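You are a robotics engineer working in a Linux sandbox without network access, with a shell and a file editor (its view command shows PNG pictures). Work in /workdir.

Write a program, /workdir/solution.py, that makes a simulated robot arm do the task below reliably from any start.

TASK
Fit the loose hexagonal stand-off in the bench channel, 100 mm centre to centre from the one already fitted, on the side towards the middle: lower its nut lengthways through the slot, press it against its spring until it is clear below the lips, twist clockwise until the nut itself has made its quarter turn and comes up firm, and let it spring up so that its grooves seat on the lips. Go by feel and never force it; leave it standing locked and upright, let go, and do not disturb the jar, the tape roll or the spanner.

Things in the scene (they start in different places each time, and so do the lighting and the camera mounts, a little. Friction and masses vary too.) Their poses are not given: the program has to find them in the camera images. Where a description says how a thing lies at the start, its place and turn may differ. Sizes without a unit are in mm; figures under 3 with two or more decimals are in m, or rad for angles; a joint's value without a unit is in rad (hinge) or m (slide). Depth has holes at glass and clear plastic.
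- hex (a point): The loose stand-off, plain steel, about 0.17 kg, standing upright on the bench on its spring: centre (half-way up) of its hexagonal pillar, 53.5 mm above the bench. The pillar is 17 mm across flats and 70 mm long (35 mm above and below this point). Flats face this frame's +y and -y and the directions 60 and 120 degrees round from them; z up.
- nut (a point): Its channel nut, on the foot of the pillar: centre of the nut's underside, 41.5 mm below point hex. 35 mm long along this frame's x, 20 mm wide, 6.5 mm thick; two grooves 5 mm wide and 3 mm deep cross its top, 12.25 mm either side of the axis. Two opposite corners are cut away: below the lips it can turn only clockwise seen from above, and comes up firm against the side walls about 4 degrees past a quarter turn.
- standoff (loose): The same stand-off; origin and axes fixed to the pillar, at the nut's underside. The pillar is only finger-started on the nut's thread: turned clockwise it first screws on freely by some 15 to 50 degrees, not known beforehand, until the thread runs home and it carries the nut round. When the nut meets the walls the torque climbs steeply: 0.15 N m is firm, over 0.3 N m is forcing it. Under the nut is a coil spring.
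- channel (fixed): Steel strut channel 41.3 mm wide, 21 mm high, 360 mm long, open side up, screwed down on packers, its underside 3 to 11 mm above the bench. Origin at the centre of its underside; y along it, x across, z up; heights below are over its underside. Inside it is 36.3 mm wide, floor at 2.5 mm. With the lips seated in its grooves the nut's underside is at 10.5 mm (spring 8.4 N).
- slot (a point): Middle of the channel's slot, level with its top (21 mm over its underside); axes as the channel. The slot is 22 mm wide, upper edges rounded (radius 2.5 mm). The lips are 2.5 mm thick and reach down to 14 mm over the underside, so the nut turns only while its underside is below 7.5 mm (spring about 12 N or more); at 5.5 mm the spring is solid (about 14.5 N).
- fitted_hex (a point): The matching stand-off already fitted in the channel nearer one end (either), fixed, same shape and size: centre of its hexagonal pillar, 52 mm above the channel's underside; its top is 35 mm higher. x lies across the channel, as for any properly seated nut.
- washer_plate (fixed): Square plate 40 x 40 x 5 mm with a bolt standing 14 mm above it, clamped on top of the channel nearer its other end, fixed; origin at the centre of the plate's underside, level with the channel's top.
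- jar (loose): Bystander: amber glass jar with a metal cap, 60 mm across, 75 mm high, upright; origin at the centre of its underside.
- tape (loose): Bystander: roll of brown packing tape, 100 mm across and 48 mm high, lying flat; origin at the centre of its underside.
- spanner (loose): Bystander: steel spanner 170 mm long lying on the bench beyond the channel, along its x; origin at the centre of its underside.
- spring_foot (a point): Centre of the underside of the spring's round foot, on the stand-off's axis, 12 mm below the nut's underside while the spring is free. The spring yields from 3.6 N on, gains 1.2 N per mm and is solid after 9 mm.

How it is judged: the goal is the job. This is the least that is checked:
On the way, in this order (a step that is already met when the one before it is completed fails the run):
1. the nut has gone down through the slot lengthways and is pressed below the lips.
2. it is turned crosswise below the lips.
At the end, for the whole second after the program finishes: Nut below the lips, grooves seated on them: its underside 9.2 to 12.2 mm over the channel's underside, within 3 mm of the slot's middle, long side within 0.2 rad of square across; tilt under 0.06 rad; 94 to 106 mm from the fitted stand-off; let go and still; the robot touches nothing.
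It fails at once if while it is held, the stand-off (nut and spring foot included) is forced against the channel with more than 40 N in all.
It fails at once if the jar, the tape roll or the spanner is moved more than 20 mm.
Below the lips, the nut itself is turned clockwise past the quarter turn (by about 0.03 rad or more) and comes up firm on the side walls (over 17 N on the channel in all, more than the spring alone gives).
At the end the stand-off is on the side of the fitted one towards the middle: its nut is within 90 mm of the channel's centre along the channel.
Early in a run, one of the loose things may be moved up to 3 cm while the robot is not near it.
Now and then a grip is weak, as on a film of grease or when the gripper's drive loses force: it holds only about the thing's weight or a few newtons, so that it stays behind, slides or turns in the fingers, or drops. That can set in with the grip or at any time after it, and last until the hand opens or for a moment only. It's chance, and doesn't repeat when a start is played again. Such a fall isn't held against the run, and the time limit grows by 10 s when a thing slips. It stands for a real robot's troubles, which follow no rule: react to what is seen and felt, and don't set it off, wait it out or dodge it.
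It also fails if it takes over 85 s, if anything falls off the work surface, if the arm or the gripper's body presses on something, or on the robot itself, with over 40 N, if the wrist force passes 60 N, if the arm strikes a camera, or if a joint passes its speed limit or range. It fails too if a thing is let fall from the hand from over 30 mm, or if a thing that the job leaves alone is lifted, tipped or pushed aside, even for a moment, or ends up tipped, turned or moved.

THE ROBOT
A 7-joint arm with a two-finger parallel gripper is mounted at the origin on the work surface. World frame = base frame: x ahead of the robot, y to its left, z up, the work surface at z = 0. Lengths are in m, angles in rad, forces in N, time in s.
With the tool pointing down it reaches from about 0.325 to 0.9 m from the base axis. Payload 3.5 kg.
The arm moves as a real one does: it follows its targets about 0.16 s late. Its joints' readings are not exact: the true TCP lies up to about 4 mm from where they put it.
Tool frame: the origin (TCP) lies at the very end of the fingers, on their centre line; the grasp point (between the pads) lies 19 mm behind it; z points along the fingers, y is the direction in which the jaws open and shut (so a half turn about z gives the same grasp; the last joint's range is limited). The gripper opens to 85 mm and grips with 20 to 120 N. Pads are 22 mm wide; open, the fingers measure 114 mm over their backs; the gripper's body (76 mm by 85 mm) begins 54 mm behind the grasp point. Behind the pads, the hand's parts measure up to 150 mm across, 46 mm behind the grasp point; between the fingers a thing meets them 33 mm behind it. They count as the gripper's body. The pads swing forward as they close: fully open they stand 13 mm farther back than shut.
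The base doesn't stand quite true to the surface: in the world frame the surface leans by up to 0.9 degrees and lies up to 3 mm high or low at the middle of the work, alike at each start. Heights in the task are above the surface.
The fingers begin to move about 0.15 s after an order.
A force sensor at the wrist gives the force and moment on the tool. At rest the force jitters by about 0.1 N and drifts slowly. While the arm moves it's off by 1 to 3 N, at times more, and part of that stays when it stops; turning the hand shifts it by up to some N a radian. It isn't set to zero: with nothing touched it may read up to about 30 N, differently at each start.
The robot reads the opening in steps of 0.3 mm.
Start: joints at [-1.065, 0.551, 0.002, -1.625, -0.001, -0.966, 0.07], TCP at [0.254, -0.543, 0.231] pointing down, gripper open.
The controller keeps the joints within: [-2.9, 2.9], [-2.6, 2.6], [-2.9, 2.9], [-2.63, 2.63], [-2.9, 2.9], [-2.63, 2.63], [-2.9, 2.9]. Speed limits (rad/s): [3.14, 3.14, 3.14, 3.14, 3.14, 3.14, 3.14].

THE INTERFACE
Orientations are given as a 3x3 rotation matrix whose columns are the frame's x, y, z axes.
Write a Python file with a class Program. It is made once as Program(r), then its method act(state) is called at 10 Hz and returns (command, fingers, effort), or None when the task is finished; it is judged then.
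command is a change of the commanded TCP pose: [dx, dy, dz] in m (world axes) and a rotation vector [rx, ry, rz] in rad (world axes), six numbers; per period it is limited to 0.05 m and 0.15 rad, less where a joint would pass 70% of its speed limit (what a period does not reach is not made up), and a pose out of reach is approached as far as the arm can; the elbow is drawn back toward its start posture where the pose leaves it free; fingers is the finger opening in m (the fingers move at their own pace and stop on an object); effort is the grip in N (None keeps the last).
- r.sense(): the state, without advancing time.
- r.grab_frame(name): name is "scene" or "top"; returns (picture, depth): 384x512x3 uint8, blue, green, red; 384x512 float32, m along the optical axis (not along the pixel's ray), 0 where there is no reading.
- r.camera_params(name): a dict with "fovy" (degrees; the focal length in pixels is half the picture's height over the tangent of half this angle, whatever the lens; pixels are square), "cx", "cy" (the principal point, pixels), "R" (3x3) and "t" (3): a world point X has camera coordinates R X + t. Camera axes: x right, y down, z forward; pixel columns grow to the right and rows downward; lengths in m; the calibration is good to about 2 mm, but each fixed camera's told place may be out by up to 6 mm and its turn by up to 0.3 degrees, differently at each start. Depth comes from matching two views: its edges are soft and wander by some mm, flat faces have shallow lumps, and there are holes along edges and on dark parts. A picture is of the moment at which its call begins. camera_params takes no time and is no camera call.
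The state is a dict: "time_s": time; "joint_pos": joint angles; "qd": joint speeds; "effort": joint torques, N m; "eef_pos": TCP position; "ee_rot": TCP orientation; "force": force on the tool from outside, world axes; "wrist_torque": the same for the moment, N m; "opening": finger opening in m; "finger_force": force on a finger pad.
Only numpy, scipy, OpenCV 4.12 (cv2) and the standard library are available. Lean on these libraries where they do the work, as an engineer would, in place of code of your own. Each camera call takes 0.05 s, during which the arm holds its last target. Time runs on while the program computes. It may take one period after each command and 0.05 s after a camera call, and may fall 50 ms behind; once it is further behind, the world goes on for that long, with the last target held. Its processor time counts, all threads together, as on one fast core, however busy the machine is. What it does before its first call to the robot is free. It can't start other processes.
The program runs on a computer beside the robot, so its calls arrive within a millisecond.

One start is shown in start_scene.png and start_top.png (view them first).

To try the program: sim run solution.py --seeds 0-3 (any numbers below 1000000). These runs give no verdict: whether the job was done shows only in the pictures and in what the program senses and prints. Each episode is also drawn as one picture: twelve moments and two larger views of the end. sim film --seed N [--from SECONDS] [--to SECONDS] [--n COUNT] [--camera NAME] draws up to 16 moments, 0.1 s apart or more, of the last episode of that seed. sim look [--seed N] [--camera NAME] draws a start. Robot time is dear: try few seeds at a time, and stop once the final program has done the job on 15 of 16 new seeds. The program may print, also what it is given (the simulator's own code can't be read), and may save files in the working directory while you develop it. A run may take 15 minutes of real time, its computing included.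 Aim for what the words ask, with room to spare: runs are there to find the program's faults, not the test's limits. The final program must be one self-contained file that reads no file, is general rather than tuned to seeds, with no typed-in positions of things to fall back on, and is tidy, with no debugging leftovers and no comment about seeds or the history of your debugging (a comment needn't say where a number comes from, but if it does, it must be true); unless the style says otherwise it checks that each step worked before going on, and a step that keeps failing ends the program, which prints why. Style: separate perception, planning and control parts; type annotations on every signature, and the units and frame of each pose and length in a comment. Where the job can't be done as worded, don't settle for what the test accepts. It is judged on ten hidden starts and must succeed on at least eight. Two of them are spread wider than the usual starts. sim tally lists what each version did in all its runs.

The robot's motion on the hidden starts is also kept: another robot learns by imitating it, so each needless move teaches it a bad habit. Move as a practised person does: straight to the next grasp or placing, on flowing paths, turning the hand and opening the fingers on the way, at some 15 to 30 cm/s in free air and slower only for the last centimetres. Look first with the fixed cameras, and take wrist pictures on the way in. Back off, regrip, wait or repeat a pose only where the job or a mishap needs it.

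View /workdir/start_scene.png

View /workdir/start_top.png

```bash
cd /workdir; ls -la; sim --help; sim run --help; sim look --help; sim film --help; python3 -c "import numpy,scipy,cv2;print(numpy.__version__,scipy.__version__,cv2.__version__)"; python3 -c "import matplotlib"; nproc
```

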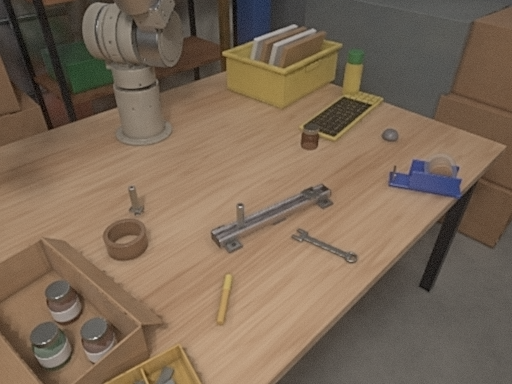

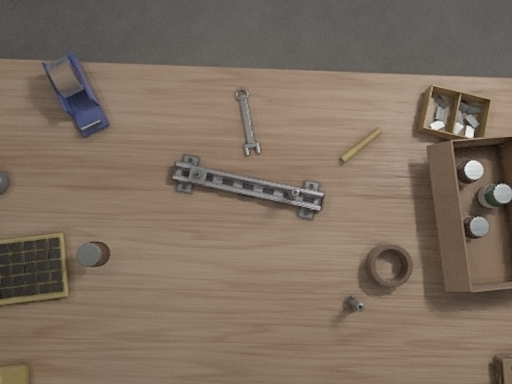

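```text
total 548
drwxr-xr-x  3 agent agent   4096 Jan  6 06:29 .
drwxr-xr-x 23 root  root    4096 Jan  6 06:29 ..
drwxr-xr-x  2 agent agent   4096 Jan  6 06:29 pics
-rw-r--r--  1 agent agent 293388 Jan  1  1970 start_scene.png
-rw-r--r--  1 agent agent 250796 Jan  1  1970 start_top.png
usage: sim [-h] {run,look,film,tally} ...

positional arguments:
  {run,look,film,tally}

options:
  -h, --help            show this help message and exit
usage: sim run [-h] [--seeds SEEDS] [--film] program

positional arguments:
  program

options:
  -h, --help     show this help message and exit
  --seeds SEEDS
  --film
usage: sim look [-h] [--seed SEED] [--camera CAMERA]

options:
  -h, --help       show this help message and exit
  --seed SEED
  --camera CAMERA
usage: sim film [-h] [--seed SEED] [--from START] [--to STOP] [--n N]
                [--camera CAMERA]

options:
  -h, --help       show this help message and exit
  --seed SEED
  --from START
  --to STOP
  --n N
  --camera CAMERA
2.3.5 1.16.1 4.12.0
4
Traceback (most recent call last):
  File "<string>", line 1, in <module>
    import matplotlib
ModuleNotFoundError: No module named 'matplotlib'
```

```bash
cd /workdir; mkdir -p data; cat > cap.py <<'E'
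import numpy as np, pickle, time, os
class Program:
    def __init__(s,r):
        s.r=r
        d={'state':r.sense()}
        for c in ('top','scene'):
            d[c]=[r.grab_frame(c) for _ in range(4)]
            d[c+'_p']=r.camera_params(c)
        n=len([f for f in os.listdir('/workdir/data') if f.startswith('cap')])
        pickle.dump(d,open(f'/workdir/data/cap{n}.pkl','wb'))
        print(n,d['state'],d['top_p'],d['scene_p'])
    def act(s,st): return None
E
time sim run cap.py --seeds 0-1; ls pics data; sim tally
```

```text
seed 0: ran (1.7 s)
  peaks (forces smoothed over 0.04 s; joint_speed as a share of its limit): {'wrist_N': 0.31, 'joint_speed': 0.0}
  printed:
    0 {'time_s': 0.0, 'joint_pos': array([-1.06518183e+00,  5.60150159e-01,  3.20623020e-03, -1.63000278e+00,
            4.72323269e-05, -9.65527708e-01,  7.03084553e-02]), 'qd': array([-0.00328556, -0.00319681, -0.00363075,  0.00113256,  0.00068758,
            0.00238119, -0.00042484]), 'effort': array([-4.18505829e-01, -6.59715701e+01, -5.68023402e+00,  1.70964926e+01,
           -1.21245156e+00, -5.43095584e-02,  1.42073209e-02]), 'eef_pos': array([ 0.25346048, -0.5394399 ,  0.22417126]), 'ee_rot': array([[ 4.24412492e-01, -9.05453250e-01, -5.33365391e-03],
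           [-9.05358037e-01, -4.24445337e-01,  1.31522092e-02],
           [-1.41725551e-02, -7.53095434e-04, -9.99899281e-01]]), 'force': array([  4.48439386,   8.56415789, -14.34146526]), 'wrist_torque': array([ 0.26575356, -0.02012222,  0.06951483]), 'finger_force': 0.0, 'opening': 0.085536} {'fovy': 41.82655340492964, 'cx': 257.0273714024606, 'cy': 191.24543262521166, 'R': array([[-0.00734671, -0.99996322, -0.00442633],
           [-0.99497156,  0.00775205, -0.0998574 ],
           [ 0.09988804,  0.00367045, -0.99499191]]), 't': array([-0.01218925,  0.62282847,  1.14695936])} {'fovy': 51.28605087551904, 'cx': 255.892081621157, 'cy': 187.0607920212507, 'R': array([[ 0.72402908,  0.68975898,  0.0037995 ],
           [ 0.43798795, -0.45547969, -0.77505149],
           [-0.53286813,  0.56282395, -0.63188666]]), 't': array([-0.43791548, -0.21773549,  1.43734426])}
seed 1: ran (1.77 s, 0.07 s of it while the program computed)
  peaks (forces smoothed over 0.04 s; joint_speed as a share of its limit): {'wrist_N': 0.31, 'joint_speed': 0.0}
  printed:
    1 {'time_s': 0.0, 'joint_pos': array([-1.06517691e+00,  5.60154671e-01,  3.19936350e-03, -1.63000768e+00,
            4.86232449e-05, -9.65514684e-01,  7.02987230e-02]), 'qd': array([-3.07322656e-03, -2.65756477e-03, -8.60477265e-04,  2.38870368e-03,
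            8.69847352e-04,  1.27902133e-03, -8.84966121e-06]), 'effort': array([-4.16439587e-01, -6.59561953e+01, -5.67284279e+00,  1.71147946e+01,
           -1.19875588e+00, -4.84045561e-02,  1.39665928e-02]), 'eef_pos': array([ 0.25346013, -0.53944045,  0.22416747]), 'ee_rot': array([[ 4.24419745e-01, -9.05449848e-01, -5.33406697e-03],
           [-9.05354696e-01, -4.24452599e-01,  1.31478562e-02],
           [-1.41687830e-02, -7.50987180e-04, -9.99899336e-01]]), 'force': array([ 1.26019204, -8.20356687, -3.69919586]), 'wrist_torque': array([ 0.02048474, -0.00498601,  0.00435286]), 'finger_force': 0.0, 'opening': 0.085536} {'fovy': 41.82655340492964, 'cx': 257.0273714024606, 'cy': 191.24543262521166, 'R': array([[-0.02009684, -0.99975385, -0.00940006],
           [-0.99380679,  0.02100327, -0.10911887],
           [ 0.10928944,  0.0071489 , -0.99398426]]), 't': array([0.01052228, 0.61844109, 1.16396792])} {'fovy': 51.28605087551904, 'cx': 255.892081621157, 'cy': 187.0607920212507, 'R': array([[ 0.73602031,  0.67689201,  0.00955582],
           [ 0.41320878, -0.43803299, -0.79836433],
           [-0.53622068,  0.59156091, -0.60209889]]), 't': array([-0.45136468, -0.20180509,  1.42738164])}
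2 run
data:
cap0.pkl
cap1.pkl

pics:
version 1, cap.py: 2 runs, on seeds 0-1; peak wrist force 0 N, highest fall 0 mm, largest shift of a thing to be left alone 0 mm
The program as it stands hasn't run.

real	0m10.197s
user	0m0.039s
sys	0m0.000s
```

```bash
cd /workdir; sim run cap.py --seeds 2-7 | grep -E "^seed"; cat > v.py <<'E'
import pickle,cv2,numpy as np
for c in ('top','scene'):
    ims=[pickle.load(open(f'data/cap{i}.pkl','rb'))[c][0][0] for i in range(8)]
    cv2.imwrite(f'pics/all_{c}.png',np.vstack([np.hstack(ims[:3]),np.hstack(ims[3:6]),np.hstack(ims[6:]+[ims[0]*0])]))
E
python3 v.py; ls pics
```

View /workdir/pics/all_top.png

View /workdir/pics/all_scene.png

```text
seed 2: ran (1.7 s)
seed 3: ran (1.7 s)
seed 4: ran (1.7 s)
seed 5: ran (1.7 s)
seed 6: ran (1.7 s)
seed 7: ran (1.7 s)
all_scene.png
all_top.png
```

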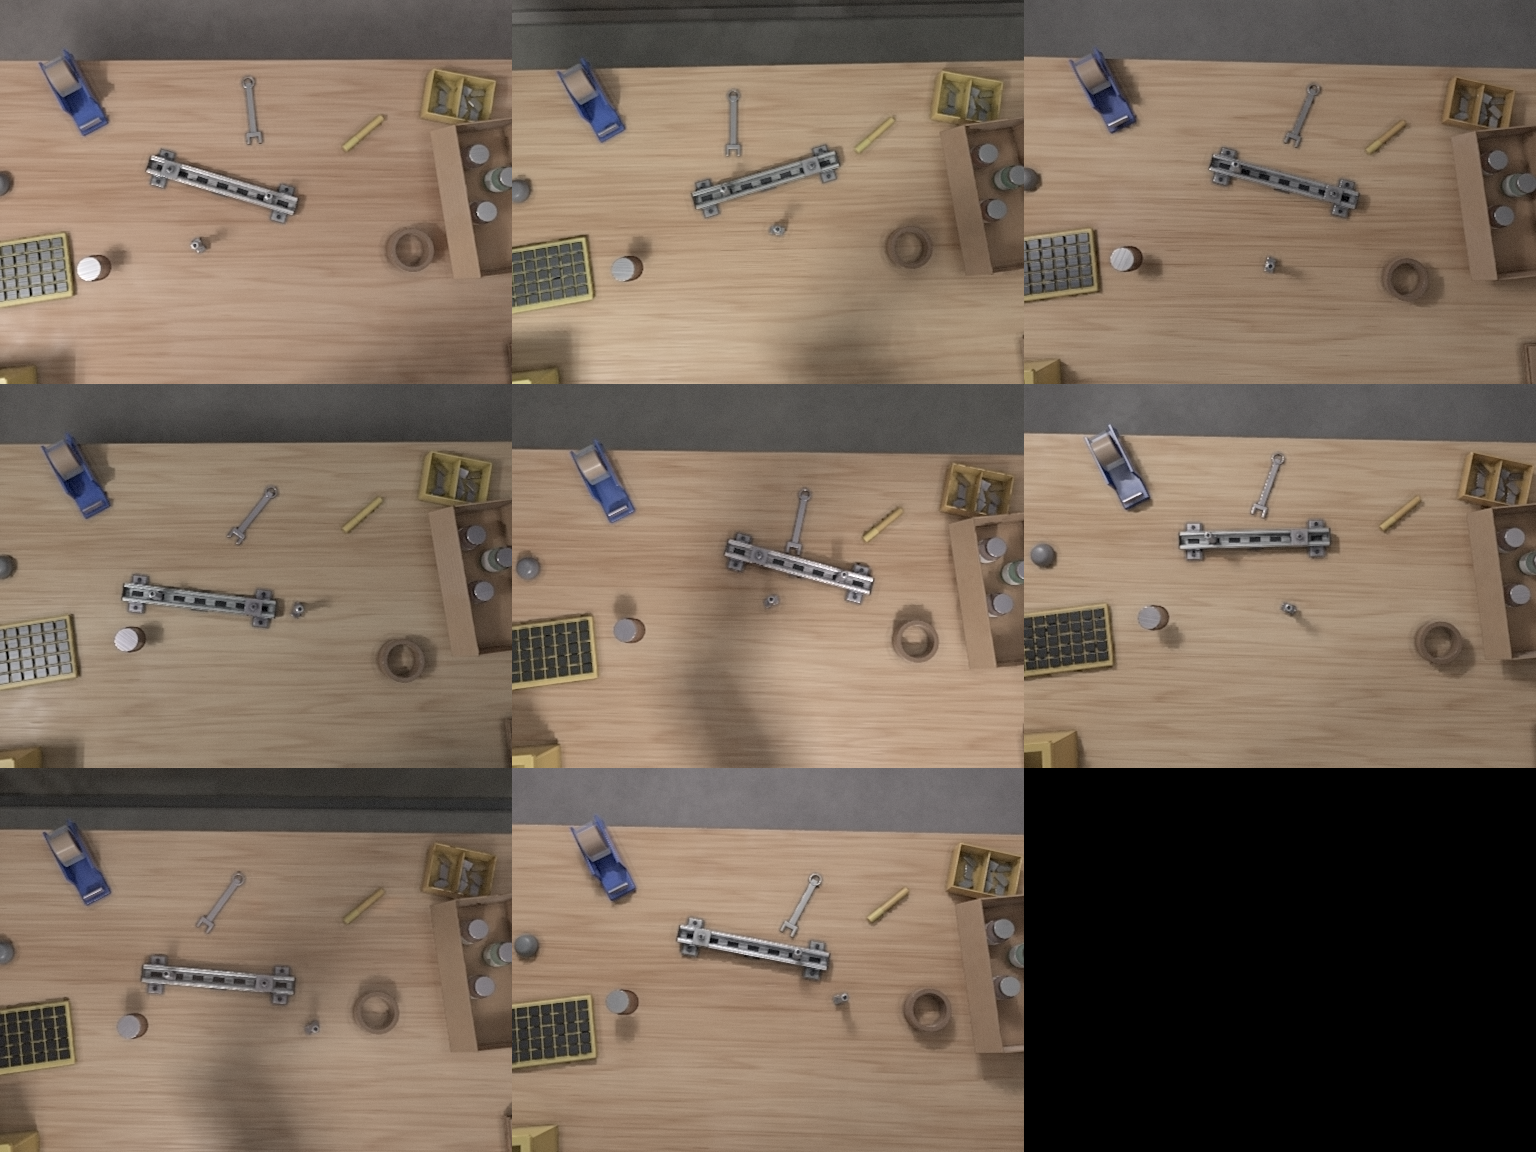

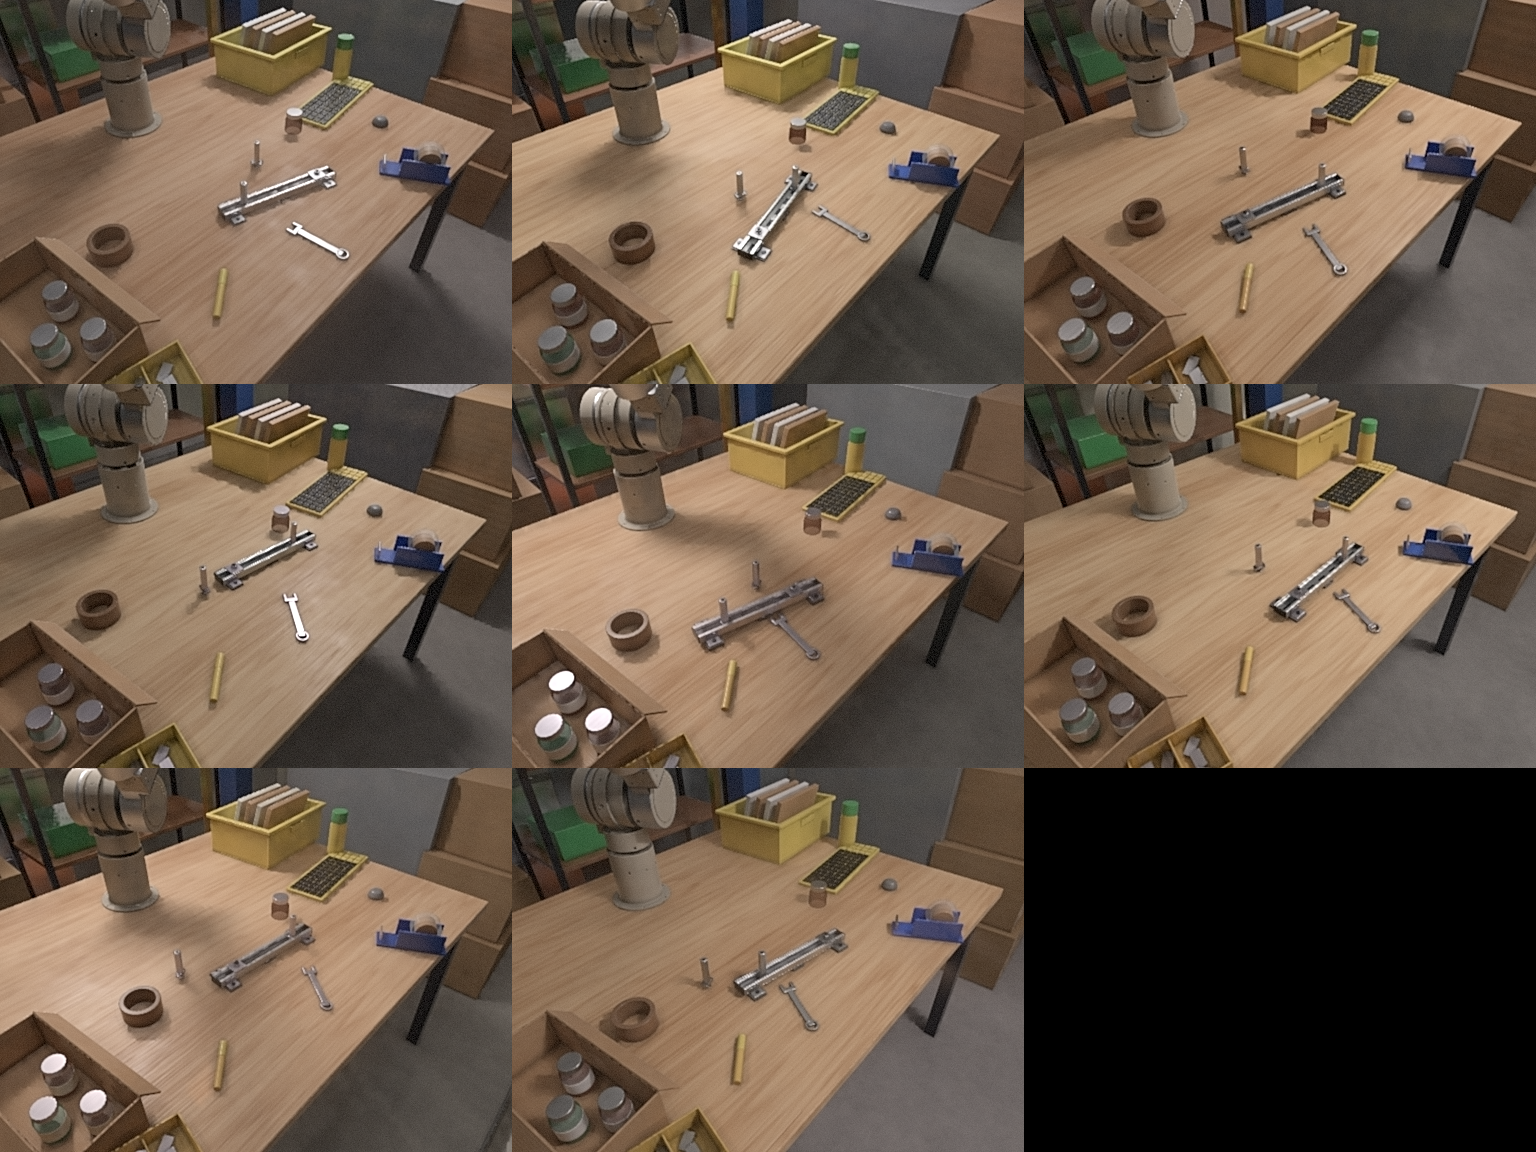

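```bash
cd /workdir; cat > common.py <<'E'
import pickle,cv2,numpy as np
def load(i): return pickle.load(open(f'/workdir/data/cap{i}.pkl','rb'))
def cloud(d,p):
    f=192/np.tan(np.radians(p['fovy'])/2)
    v,u=np.mgrid[:384,:512]
    X=np.stack([(u-p['cx'])/f*d,(v-p['cy'])/f*d,d],-1)
    return (X-p['t'])@p['R']
T=[(198,245),(778-512,230),(1270-1024,265),(299,609-384),(771-512,601-384),(1289-1024,609-384),(313,1028-768),(842-512,999-768)]
S=[(257,155),(740-512,186),(1243-1024,161),(204,581-384),(756-512,575-384),(1258-1024,558-384),(179,964-768),(705-512,973-768)]
E
cat > v.py <<'E'
from common import *
rows=[[],[],[],[],[],[]]
for i in range(8):
    D=load(i)
    for k,(c,(u,v),h) in enumerate((('top',T[i],16),('scene',S[i],24))):
        im=np.mean([f[0] for f in D[c]],0).astype(np.uint8)
        d=D[c][0][1]; P=cloud(d,D[c+'_p'])
        z=cv2.applyColorMap(np.clip((P[...,2]+.01)/.11*255,0,255).astype(np.uint8),cv2.COLORMAP_TURBO); z[d==0]=0
        for j,(a,ip) in enumerate(((D[c][0][0],cv2.INTER_NEAREST),(im,cv2.INTER_CUBIC),(z,cv2.INTER_NEAREST))):
            rows[k*3+j].append(cv2.resize(a[v-h:v+h,u-h:u+h],(240,240),interpolation=ip))
cv2.imwrite('pics/z.png',np.vstack([np.hstack(r) for r in rows]))
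D=load(0)
o=[]
for c in('top','scene'):
    d=D[c][0][1]; P=cloud(d,D[c+'_p'])
    z=cv2.applyColorMap(np.clip((P[...,2]+.015)/.06*255,0,255).astype(np.uint8),cv2.COLORMAP_TURBO); z[d==0]=0
    o.append(cv2.resize(z,None,fx=2,fy=2,interpolation=0))
    print(np.std(D[c][0][0].astype(float)-D[c][1][0]), np.median(np.abs(D[c][0][1]-D[c][1][1])))
cv2.imwrite('pics/d.png',np.hstack(o))
E
python3 v.py
```

View /workdir/pics/z.png

View /workdir/pics/d.png

```text
2.5578400048440852 0.002647221
4.420841232023015 0.002961874
```

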